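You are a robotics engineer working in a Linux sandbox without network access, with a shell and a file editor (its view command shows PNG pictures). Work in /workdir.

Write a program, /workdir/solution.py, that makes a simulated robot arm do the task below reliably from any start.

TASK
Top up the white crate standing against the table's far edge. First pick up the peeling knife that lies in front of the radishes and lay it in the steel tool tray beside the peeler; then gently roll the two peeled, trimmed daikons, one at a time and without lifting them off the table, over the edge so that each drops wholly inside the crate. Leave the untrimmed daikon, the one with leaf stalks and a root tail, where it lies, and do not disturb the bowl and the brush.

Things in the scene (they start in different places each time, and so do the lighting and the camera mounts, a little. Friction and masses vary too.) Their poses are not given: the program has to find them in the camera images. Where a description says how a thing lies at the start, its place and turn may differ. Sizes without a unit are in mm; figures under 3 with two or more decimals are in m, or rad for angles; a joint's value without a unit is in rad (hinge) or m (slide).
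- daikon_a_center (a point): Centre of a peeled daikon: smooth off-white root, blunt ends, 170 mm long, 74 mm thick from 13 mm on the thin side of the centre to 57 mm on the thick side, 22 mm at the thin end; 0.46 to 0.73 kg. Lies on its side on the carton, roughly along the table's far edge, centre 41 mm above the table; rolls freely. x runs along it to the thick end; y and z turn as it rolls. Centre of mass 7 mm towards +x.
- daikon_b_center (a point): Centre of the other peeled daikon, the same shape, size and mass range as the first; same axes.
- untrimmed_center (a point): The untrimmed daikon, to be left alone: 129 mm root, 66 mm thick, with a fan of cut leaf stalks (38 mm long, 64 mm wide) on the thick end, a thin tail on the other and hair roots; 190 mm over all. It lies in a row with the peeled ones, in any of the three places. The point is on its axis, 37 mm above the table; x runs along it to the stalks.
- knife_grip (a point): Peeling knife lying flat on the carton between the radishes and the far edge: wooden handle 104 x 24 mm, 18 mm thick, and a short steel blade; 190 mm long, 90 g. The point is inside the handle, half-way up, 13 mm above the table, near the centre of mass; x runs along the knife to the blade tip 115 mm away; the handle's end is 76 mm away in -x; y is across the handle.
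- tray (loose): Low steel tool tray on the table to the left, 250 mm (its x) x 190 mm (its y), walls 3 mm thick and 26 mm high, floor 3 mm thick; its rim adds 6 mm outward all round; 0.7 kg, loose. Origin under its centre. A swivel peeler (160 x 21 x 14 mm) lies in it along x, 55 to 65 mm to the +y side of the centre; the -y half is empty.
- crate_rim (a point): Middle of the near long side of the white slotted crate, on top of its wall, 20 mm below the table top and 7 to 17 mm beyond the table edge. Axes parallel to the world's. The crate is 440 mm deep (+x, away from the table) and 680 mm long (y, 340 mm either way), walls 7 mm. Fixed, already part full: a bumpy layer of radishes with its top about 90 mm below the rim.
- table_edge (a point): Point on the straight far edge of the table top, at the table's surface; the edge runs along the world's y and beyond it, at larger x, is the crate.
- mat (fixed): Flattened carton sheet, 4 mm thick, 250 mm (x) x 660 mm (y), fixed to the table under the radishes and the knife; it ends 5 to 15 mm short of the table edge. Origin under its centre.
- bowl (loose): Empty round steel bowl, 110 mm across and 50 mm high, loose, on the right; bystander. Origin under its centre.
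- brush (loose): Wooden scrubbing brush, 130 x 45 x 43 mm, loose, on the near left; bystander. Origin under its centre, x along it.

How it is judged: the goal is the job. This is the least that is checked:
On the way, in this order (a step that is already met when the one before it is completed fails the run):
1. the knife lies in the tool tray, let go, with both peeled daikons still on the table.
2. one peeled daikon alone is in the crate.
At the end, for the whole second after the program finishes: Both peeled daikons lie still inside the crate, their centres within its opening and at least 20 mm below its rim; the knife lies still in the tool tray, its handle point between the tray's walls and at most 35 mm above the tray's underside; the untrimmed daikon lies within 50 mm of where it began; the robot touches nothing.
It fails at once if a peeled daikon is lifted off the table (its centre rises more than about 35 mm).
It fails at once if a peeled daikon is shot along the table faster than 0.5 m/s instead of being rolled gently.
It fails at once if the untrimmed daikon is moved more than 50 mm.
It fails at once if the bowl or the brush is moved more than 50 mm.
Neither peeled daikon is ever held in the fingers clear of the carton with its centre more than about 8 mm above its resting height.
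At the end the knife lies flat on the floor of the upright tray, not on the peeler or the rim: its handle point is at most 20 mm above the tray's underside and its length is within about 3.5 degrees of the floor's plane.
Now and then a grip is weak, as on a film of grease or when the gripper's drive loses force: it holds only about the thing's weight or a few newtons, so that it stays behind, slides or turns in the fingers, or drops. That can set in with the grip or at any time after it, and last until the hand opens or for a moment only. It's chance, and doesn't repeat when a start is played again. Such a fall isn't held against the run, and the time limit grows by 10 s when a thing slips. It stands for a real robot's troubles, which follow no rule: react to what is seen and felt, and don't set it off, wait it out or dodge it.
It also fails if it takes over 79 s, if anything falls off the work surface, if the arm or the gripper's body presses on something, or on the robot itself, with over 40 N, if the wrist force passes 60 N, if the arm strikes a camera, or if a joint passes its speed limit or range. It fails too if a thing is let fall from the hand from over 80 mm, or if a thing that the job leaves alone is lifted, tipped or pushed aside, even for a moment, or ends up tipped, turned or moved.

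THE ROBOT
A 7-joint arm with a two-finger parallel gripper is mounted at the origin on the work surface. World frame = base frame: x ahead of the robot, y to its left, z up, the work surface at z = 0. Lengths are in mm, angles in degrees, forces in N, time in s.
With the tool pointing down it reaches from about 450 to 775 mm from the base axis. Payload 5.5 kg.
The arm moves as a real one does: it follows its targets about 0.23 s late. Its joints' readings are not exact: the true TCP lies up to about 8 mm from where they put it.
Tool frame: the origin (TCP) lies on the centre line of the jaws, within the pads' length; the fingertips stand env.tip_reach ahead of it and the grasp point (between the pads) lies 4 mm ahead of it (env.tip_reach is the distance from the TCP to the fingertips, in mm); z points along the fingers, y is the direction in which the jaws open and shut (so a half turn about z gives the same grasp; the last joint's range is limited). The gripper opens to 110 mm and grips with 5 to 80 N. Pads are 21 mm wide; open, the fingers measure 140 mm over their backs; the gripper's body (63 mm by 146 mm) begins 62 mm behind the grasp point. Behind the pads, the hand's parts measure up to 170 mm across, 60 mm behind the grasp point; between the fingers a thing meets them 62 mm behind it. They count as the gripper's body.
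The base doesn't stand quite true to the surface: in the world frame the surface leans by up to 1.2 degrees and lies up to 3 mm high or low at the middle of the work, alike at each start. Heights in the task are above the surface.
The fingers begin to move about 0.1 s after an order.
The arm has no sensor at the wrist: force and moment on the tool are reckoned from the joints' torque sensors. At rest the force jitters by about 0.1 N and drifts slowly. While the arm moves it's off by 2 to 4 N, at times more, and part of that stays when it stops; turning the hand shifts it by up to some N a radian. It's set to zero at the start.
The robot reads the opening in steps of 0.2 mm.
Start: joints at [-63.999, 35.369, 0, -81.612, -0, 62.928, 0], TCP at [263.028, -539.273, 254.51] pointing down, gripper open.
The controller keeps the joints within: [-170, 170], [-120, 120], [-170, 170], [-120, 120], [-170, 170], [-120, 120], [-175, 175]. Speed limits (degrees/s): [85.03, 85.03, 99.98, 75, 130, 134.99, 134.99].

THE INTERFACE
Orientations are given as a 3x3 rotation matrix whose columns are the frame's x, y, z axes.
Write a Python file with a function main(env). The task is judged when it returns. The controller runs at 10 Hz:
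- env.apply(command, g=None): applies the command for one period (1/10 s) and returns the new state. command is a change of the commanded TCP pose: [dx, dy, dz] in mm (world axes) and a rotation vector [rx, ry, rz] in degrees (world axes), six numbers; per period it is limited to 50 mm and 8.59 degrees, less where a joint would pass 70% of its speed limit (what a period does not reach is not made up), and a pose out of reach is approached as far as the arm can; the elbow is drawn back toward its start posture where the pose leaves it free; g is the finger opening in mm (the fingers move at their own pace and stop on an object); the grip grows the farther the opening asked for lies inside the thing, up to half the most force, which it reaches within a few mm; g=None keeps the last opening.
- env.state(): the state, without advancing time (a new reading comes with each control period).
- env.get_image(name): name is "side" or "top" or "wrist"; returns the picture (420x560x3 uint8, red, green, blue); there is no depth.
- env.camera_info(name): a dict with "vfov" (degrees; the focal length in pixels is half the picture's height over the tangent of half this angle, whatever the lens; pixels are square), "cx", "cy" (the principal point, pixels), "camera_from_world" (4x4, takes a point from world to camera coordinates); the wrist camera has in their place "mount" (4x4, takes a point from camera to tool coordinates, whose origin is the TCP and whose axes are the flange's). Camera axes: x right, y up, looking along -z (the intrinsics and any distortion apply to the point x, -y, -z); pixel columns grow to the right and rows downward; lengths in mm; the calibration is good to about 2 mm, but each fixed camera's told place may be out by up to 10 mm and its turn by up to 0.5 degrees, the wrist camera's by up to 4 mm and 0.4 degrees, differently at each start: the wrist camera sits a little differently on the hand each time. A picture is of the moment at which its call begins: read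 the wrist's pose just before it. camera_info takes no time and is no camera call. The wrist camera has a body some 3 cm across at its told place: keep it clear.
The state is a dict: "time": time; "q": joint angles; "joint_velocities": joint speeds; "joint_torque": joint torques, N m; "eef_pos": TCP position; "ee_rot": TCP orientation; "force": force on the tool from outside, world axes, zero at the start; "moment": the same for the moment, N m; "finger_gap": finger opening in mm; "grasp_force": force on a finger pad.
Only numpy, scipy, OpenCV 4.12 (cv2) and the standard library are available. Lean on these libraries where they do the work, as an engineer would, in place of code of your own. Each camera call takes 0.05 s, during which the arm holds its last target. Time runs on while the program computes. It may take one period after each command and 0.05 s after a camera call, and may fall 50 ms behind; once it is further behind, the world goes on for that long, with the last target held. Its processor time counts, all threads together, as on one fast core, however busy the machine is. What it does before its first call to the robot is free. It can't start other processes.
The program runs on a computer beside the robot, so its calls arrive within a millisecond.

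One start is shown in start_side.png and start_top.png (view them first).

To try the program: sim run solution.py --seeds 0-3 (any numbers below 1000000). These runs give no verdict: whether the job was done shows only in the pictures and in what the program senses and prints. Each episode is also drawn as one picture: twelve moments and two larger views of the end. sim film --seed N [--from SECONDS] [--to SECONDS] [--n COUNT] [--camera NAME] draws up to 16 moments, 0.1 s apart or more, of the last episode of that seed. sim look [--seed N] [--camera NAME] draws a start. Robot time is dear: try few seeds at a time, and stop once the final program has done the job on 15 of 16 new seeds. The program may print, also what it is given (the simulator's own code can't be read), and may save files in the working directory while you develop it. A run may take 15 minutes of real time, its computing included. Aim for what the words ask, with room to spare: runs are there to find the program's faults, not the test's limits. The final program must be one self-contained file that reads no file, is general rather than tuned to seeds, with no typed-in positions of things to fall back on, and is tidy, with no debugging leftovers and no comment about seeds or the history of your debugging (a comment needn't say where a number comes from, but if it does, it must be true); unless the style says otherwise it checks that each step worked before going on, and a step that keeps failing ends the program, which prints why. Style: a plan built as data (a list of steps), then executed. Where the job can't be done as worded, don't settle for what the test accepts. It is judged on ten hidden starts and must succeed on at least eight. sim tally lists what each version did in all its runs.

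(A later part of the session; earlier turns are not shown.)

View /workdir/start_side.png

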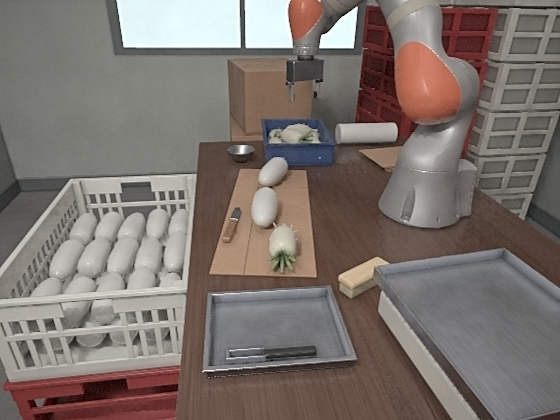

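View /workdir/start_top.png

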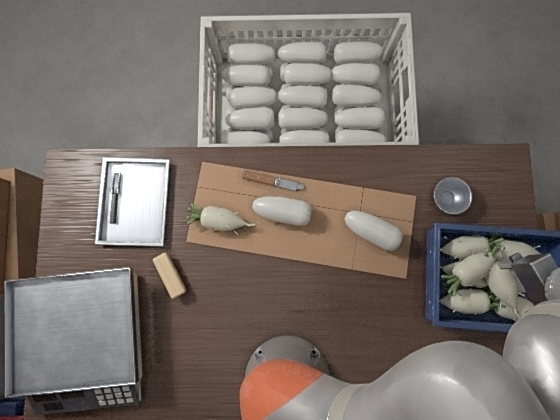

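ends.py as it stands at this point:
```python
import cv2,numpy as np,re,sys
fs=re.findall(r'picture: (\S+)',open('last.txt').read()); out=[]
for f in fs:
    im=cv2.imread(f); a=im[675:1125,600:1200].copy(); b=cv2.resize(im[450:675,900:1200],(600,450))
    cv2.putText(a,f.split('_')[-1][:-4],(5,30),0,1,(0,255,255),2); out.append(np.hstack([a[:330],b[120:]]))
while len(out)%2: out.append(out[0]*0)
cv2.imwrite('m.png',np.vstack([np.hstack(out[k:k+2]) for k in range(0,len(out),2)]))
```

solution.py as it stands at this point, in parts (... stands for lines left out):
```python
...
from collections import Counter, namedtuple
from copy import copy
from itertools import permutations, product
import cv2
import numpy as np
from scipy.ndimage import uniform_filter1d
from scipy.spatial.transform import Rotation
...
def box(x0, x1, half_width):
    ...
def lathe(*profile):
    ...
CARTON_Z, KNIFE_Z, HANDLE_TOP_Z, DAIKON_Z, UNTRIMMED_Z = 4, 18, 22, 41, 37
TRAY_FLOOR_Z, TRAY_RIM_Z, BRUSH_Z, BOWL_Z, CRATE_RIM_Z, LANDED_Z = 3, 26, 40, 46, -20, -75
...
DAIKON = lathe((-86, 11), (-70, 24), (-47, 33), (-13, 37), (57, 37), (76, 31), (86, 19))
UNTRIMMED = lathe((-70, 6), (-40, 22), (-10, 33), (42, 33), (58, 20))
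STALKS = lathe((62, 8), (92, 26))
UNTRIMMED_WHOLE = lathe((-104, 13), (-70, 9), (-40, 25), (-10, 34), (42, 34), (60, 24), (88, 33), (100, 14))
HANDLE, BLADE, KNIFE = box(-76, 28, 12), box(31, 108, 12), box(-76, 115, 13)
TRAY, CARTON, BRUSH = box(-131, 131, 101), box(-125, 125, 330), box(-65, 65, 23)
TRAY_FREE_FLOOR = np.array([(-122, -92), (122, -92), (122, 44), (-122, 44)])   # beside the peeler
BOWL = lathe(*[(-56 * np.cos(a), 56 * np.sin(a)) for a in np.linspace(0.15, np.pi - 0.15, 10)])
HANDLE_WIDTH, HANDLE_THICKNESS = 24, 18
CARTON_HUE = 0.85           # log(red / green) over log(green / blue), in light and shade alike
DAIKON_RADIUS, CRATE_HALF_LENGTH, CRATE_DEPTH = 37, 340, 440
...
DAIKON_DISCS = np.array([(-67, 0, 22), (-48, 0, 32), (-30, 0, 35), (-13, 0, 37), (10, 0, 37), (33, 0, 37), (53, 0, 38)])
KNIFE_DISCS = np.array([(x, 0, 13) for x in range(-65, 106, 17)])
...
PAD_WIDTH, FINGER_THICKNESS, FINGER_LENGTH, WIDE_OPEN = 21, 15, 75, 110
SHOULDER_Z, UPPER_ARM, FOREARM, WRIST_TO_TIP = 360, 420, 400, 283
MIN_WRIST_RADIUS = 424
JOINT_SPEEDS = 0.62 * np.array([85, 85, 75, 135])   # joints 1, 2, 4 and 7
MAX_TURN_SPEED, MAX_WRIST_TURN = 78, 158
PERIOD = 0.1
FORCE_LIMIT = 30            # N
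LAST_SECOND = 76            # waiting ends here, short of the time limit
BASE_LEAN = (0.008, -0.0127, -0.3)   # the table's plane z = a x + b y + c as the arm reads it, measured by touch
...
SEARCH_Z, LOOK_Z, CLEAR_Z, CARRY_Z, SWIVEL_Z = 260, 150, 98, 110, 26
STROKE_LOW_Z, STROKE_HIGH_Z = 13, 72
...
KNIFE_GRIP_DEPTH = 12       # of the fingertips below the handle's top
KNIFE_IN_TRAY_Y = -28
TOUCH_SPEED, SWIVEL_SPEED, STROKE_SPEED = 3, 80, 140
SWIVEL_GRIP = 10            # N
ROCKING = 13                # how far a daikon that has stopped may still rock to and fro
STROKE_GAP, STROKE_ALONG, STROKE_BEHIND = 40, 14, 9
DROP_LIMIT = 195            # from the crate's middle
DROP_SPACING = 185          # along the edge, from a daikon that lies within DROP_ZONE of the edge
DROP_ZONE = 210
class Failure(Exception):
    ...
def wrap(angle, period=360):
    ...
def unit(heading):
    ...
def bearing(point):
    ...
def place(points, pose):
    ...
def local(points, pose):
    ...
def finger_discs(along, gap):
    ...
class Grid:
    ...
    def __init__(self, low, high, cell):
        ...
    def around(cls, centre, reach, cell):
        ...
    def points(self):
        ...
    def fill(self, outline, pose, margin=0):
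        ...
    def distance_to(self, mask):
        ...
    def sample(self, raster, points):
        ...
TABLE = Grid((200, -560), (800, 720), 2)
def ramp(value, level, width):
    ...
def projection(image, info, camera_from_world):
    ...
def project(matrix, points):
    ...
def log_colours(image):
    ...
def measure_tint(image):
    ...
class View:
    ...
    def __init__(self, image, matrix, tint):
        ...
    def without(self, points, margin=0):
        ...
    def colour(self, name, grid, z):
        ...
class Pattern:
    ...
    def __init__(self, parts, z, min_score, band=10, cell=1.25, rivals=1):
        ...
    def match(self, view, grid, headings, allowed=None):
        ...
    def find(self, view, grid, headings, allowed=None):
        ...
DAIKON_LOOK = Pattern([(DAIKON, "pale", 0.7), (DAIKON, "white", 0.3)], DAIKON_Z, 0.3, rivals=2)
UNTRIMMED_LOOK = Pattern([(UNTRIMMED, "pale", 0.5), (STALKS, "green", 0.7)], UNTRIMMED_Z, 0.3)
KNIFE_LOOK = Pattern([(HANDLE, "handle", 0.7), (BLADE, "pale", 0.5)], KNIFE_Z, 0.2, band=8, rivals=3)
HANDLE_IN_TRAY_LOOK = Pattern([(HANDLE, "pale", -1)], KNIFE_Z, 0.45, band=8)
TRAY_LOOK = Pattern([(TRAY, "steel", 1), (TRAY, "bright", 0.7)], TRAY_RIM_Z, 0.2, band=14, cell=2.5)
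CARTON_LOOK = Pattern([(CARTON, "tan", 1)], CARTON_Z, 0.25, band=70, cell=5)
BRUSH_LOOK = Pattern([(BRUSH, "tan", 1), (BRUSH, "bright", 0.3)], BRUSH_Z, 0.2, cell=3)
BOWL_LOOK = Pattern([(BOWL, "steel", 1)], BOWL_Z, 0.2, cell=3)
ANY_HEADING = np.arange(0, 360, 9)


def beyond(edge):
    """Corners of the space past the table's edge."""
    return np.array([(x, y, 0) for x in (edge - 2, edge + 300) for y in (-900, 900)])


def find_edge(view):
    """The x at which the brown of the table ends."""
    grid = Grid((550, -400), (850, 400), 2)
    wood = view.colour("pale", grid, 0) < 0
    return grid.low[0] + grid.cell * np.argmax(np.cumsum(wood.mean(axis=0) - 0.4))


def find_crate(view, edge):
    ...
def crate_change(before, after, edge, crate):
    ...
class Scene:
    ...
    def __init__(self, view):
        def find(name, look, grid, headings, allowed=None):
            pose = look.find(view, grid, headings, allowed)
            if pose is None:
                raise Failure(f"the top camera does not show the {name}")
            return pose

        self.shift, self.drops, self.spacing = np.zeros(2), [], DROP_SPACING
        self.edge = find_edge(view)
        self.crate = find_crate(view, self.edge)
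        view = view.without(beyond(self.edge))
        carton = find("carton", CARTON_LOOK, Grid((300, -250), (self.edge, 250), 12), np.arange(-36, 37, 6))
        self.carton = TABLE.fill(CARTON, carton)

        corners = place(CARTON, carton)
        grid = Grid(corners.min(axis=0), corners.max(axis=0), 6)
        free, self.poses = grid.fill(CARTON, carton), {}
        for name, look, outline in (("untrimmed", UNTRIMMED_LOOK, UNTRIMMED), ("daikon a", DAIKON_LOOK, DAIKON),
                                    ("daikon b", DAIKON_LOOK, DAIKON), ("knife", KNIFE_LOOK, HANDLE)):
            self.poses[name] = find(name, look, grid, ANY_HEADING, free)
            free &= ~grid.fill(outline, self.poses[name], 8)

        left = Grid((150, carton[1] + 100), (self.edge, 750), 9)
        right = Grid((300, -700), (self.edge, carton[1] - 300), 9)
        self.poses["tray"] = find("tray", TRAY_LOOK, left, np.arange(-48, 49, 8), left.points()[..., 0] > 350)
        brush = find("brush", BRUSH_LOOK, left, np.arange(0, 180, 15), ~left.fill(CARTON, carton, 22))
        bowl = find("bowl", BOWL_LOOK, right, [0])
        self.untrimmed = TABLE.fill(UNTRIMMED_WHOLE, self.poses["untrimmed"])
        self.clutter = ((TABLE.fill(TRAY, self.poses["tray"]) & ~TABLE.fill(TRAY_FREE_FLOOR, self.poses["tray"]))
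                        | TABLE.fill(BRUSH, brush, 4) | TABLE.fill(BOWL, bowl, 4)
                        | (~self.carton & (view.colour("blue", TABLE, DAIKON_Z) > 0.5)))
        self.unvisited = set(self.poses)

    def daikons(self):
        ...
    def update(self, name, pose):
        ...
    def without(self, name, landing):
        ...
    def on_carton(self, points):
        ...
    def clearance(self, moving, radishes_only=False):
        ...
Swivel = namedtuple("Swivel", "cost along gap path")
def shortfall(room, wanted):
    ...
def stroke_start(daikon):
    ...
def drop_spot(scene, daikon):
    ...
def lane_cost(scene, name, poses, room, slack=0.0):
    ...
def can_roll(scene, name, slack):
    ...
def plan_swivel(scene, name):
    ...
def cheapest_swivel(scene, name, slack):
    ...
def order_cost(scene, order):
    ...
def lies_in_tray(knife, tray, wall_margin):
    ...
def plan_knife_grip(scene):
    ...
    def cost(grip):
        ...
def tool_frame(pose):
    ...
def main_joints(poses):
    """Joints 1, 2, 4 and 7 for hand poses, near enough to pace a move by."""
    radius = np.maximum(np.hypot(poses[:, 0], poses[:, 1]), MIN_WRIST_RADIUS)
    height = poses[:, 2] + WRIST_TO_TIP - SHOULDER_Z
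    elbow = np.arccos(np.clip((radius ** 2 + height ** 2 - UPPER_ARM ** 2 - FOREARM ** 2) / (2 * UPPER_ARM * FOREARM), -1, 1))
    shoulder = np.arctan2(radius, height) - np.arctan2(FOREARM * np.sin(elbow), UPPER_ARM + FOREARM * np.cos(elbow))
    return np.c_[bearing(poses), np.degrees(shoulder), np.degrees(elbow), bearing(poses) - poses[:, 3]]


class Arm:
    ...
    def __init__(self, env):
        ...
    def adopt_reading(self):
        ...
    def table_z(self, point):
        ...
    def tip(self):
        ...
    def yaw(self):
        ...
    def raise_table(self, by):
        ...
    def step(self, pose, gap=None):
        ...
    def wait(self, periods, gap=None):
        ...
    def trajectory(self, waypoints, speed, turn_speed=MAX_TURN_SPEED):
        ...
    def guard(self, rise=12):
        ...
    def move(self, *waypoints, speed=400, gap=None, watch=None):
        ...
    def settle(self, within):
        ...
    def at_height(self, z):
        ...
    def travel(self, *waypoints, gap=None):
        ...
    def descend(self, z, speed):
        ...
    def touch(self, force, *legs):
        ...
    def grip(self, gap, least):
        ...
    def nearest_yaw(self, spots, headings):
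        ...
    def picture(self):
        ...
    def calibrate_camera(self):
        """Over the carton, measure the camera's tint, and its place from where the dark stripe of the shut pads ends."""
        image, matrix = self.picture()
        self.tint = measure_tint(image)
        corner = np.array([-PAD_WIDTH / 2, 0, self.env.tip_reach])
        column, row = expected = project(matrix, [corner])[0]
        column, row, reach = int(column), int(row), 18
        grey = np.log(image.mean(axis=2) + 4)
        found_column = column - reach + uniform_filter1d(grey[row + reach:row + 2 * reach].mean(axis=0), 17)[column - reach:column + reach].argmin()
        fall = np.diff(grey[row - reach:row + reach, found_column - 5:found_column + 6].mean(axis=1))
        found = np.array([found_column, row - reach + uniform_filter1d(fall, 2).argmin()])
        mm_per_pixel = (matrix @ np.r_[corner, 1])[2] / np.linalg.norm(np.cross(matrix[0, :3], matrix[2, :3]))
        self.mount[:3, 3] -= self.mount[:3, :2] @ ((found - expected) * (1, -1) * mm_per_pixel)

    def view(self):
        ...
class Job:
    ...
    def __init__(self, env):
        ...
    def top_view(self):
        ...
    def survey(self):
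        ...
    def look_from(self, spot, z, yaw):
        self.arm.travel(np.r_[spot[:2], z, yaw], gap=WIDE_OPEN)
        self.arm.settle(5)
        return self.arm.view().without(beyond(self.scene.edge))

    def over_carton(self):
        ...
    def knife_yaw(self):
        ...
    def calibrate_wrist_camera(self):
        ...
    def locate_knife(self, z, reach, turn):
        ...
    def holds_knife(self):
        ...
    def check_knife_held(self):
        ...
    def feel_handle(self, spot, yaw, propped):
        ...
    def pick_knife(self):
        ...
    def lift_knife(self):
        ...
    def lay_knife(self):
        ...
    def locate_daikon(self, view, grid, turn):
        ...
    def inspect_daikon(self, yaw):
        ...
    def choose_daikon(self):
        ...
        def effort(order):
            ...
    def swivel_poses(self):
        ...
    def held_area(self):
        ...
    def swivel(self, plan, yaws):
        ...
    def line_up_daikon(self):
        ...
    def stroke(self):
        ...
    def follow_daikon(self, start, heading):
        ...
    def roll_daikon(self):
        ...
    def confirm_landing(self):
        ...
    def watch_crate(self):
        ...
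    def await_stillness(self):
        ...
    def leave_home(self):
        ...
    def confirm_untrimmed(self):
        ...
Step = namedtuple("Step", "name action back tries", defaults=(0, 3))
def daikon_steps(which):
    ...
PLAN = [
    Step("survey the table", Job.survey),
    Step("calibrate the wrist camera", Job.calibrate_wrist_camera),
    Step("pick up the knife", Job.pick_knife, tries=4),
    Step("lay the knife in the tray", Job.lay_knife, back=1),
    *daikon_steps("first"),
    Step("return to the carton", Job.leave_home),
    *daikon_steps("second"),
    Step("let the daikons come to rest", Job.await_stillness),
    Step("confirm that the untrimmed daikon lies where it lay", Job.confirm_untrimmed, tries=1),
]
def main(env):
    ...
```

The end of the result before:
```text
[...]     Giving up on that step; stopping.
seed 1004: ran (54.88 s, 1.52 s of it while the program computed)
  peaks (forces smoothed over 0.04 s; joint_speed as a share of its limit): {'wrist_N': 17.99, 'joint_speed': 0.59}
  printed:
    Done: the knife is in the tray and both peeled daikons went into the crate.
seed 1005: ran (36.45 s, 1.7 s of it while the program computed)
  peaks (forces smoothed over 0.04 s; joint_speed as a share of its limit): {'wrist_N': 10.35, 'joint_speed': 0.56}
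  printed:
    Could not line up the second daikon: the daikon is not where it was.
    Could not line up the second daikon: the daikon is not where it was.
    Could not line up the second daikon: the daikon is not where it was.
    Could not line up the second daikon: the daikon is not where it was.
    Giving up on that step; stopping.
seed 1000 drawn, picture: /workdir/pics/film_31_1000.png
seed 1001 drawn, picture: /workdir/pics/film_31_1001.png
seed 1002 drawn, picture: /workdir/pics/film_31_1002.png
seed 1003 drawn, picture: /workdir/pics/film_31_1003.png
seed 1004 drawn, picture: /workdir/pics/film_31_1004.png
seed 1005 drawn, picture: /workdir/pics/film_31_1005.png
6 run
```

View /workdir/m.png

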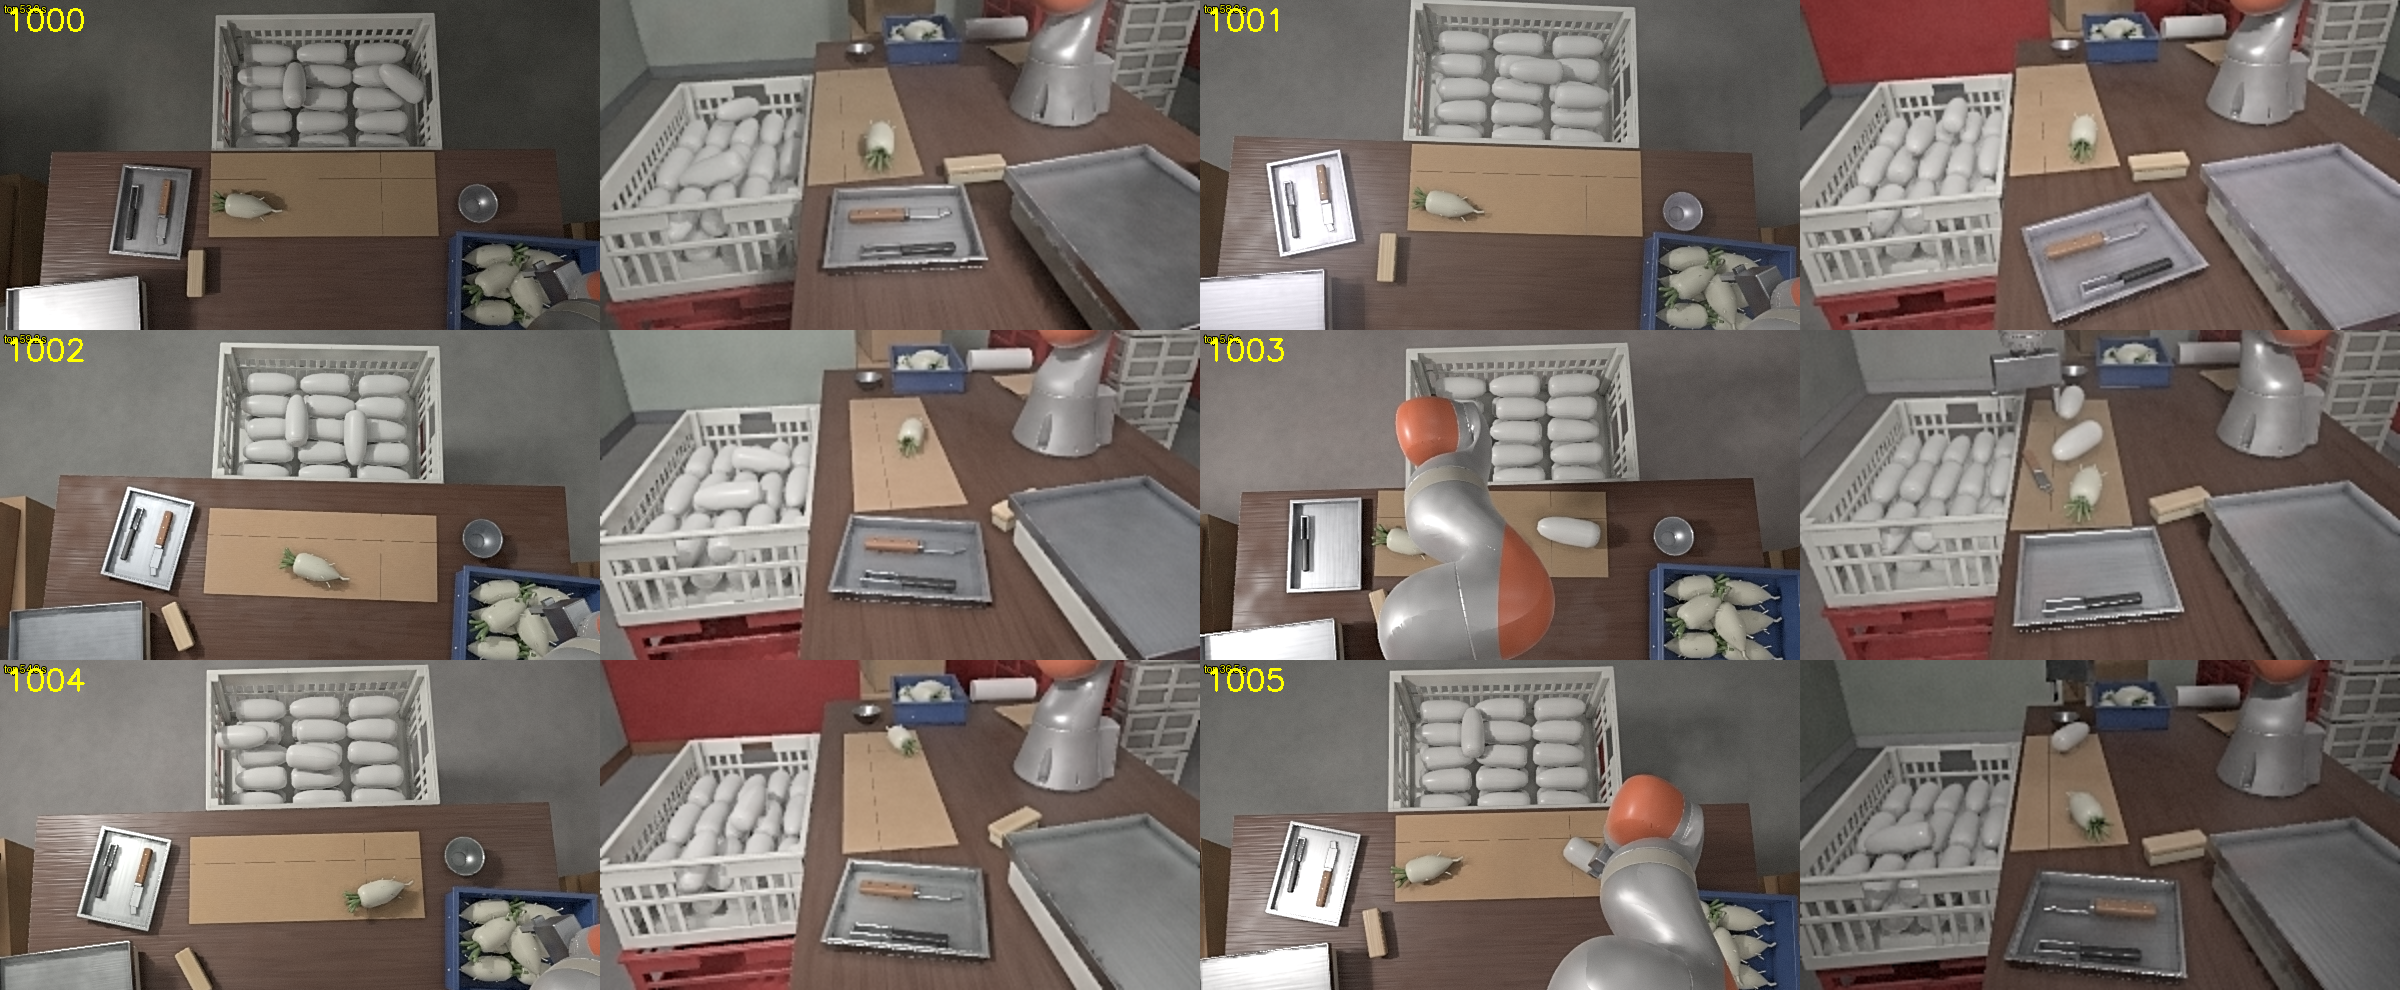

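```bash
cd /workdir; python3 -c "
import cv2,numpy as np
cv2.imwrite('m.png',np.vstack([cv2.imread(f'pics/film_31_{s}.png')[675:] for s in (1003,1005)]))"; for s in 1003 1005; do p=$(sim look --seed $s --camera top | cut -d' ' -f2); cp $p looks/top_$s.png; done; python3 t2.py 1003 1004; cp m0.png a.png; python3 t2.py 1005 1006; python3 -c "
import cv2,numpy as np
cv2.imwrite('m0.png',np.hstack([cv2.imread('a.png')[:,:581],cv2.imread('m0.png')[:,:581]]))"
```

View /workdir/m.png

View /workdir/m0.png

```text
1003 1.20s edge 680.0 crate -26.0 knife 0 40 [0. 0.] | c52 s14 g96 d[ 0. 15.] r37 0.13s drop 107 | direct drop -164 [0.6, 0.73, 0.85, 0.82, 0.59, 0.87, 0.55, 0.77]
1005 1.33s edge 698.0 crate 24.0 knife 0 46 [0. 0.] | direct drop 2 | c137 s14 g96 d[ 0. 75.] r31 0.07s drop -186 [0.61, 0.77, 0.87, 0.85, 0.63, 0.56, 0.58, 0.76]
```

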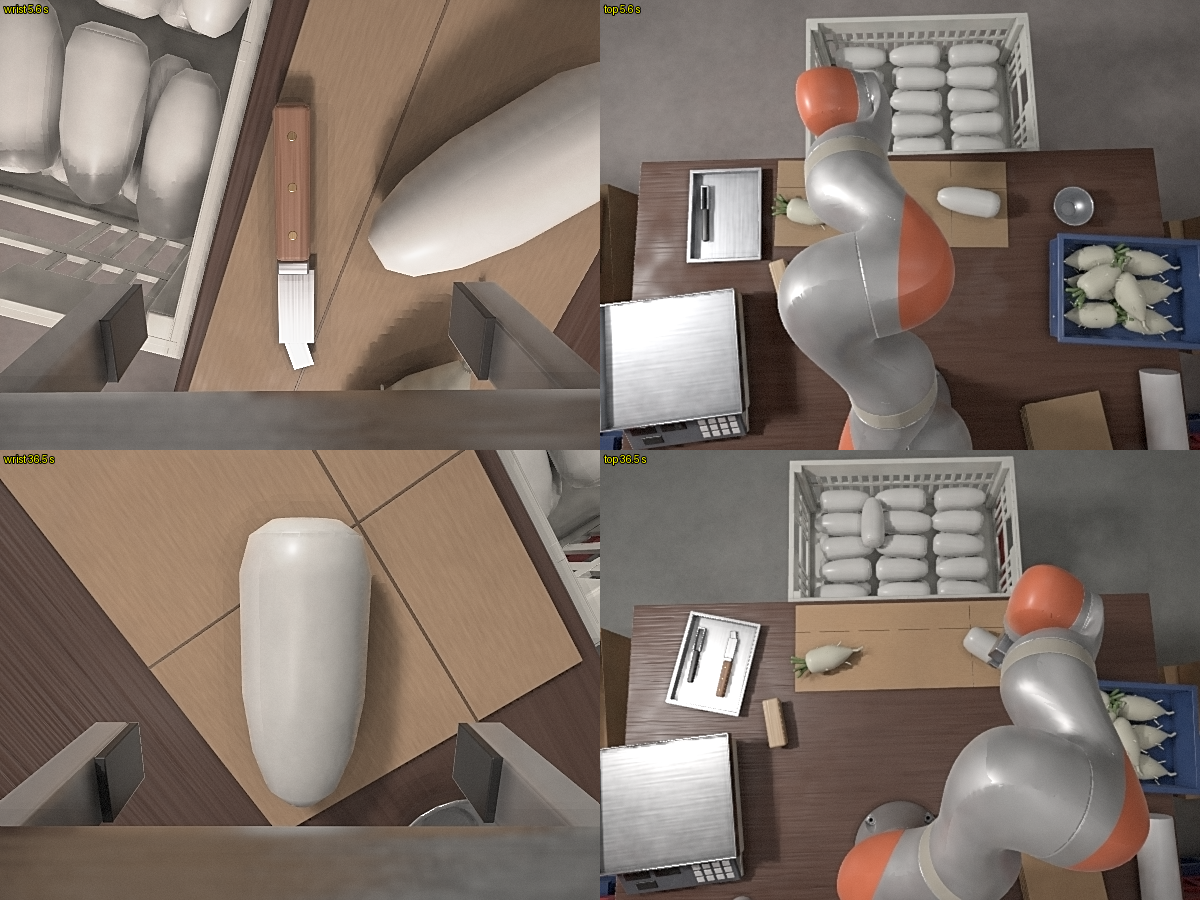

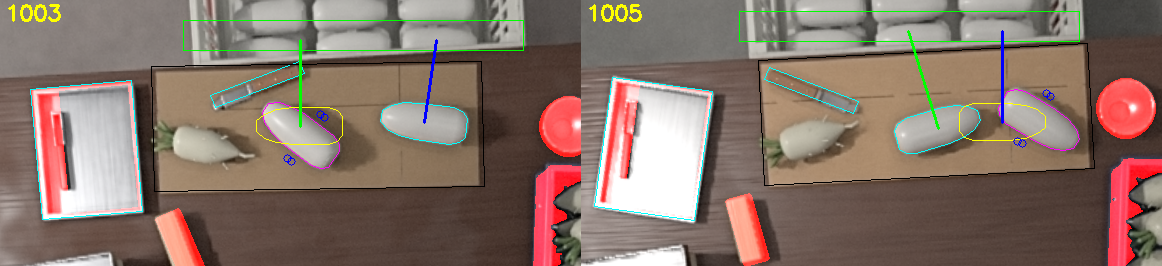

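```bash
cd /workdir; python3 - <<'E'
exec(open('ed.py').read())
between("def beyond(edge)","def find_edge",'''def beyond(edge, middle, half_length):
    """Corners of a stretch of the space past the table's edge; it must lie wholly in front of the camera."""
    return np.array([(x, middle + y, 0) for x in (edge - 2, edge + 300) for y in (-half_length, half_length)])


''')
rep("view.without(beyond(self.edge))","view.without(beyond(self.edge, 0, 900))")
rep("without(beyond(self.scene.edge))","without(beyond(self.scene.edge, spot[1], 450))")
rep('''        found_column = column - reach + uniform_filter1d(grey[row + reach:row + 2 * reach].mean(axis=0), 17)[column - reach:column + reach].argmin()
''','''        stripe = uniform_filter1d(grey[row + reach:row + 2 * reach].mean(axis=0), 17)
        found_column = column - reach + stripe[column - reach:column + reach].argmin()
''')
rep('''    elbow = np.arccos(np.clip((radius ** 2 + height ** 2 - UPPER_ARM ** 2 - FOREARM ** 2) / (2 * UPPER_ARM * FOREARM), -1, 1))
''','''    cosine = (radius ** 2 + height ** 2 - UPPER_ARM ** 2 - FOREARM ** 2) / (2 * UPPER_ARM * FOREARM)
    elbow = np.arccos(np.clip(cosine, -1, 1))
''')
save()
E
python3 - <<'E'
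import sys; sys.path.insert(0,'/workdir')
from solution import *
import pickle
info,shots,_=pickle.load(open('/workdir/data/probe.pkl','rb')); im=shots[1][1]['wrist']; worst=1e9
for x,y,z,yaw in product((330,450,690),(-400,0,550),(LOOK_Z,SEARCH_Z),range(-180,180,15)):
    T=np.eye(4); T[:3,:3]=tool_frame(np.array([x,y,z,yaw],float)).as_matrix(); T[:3,3]=x,y,z+17
    M=projection(im,info['wrist'],np.linalg.inv(T@info['wrist']['mount']))
    worst=min(worst,(np.c_[beyond(690,y,450),np.ones(4)]@M[2]).min())
print('least depth',worst)
E
sim run solution.py --seeds 1003,1005 | tee last.txt; sim run solution.py --seeds 2000-2003 | tee -a last.txt; python3 ends.py
```

View /workdir/m.png

```text
least depth -140.09301942189126
seed 1003: ran (51.46 s, 1.61 s of it while the program computed)
  peaks (forces smoothed over 0.04 s; joint_speed as a share of its limit): {'wrist_N': 11.75, 'joint_speed': 0.58}
  printed:
    Done: the knife is in the tray and both peeled daikons went into the crate.
seed 1005: ran (66.7 s, 0.6 s of it while the program computed)
  peaks (forces smoothed over 0.04 s; joint_speed as a share of its limit): {'wrist_N': 26.66, 'joint_speed': 0.59}
  printed:
    Could not pick up the knife: the knife is not in the fingers.
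    Done: the knife is in the tray and both peeled daikons went into the crate.
seed 1003 drawn, picture: /workdir/pics/film_33_1003.png
seed 1005 drawn, picture: /workdir/pics/film_33_1005.png
2 run
seed 2000: ran (48.44 s, 1.04 s of it while the program computed)
  peaks (forces smoothed over 0.04 s; joint_speed as a share of its limit): {'wrist_N': 15.49, 'joint_speed': 0.55}
  printed:
    Could not lay the knife in the tray: the knife is not in sight.
    Could not pick up the knife: the knife's handle was not felt.
    Could not pick up the knife: the knife is not in sight.
    Could not pick up the knife: the knife is not in sight.
    Could not pick up the knife: the knife's handle was not felt.
    Giving up on that step; stopping.
seed 2001: ran (62.23 s, 0.92 s of it while the program computed)
  peaks (forces smoothed over 0.04 s; joint_speed as a share of its limit): {'wrist_N': 14.15, 'joint_speed': 0.59}
  printed:
    Done: the knife is in the tray and both peeled daikons went into the crate.
seed 2002: ran (65.8 s, 1.4 s of it while the program computed)
  peaks (forces smoothed over 0.04 s; joint_speed as a share of its limit): {'wrist_N': 16.17, 'joint_speed': 0.57}
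  printed:
    Could not pick up the knife: the knife is not in the fingers.
    Done: the knife is in the tray and both peeled daikons went into the crate.
seed 2003: stopped at 44.88 s: the program stopped with an error, or used up its computing time (44.88 s, 0.97 s of it while the program computed)
  peaks (forces smoothed over 0.04 s; joint_speed as a share of its limit): {'wrist_N': 12.27, 'joint_speed': 0.59}
  printed:
    Traceback (most recent call last):
      File "/workdir/solution.py", line 1017, in main
        step.action(job)
        ~~~~~~~~~~~^^^^^
      File "/workdir/solution.py", line 915, in line_up_daikon
        self.swivel(*self.swivel_poses())
        ~~~~~~~~~~~^^^^^^^^^^^^^^^^^^^^^^
      File "/workdir/solution.py", line 895, in swivel
        for count, pose in enumerate([*poses, poses[-1], poses[-1], poses[-1]]):
                                              ~~~~~^^^^
    IndexError: index -1 is out of bounds for axis 0 with size 0
    Could not line up the second daikon: the daikon does not face a clear lane.
seed 2000 drawn, picture: /workdir/pics/film_37_2000.png
seed 2001 drawn, picture: /workdir/pics/film_37_2001.png
seed 2002 drawn, picture: /workdir/pics/film_37_2002.png
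seed 2003 drawn, picture: /workdir/pics/film_37_2003.png
4 run
```

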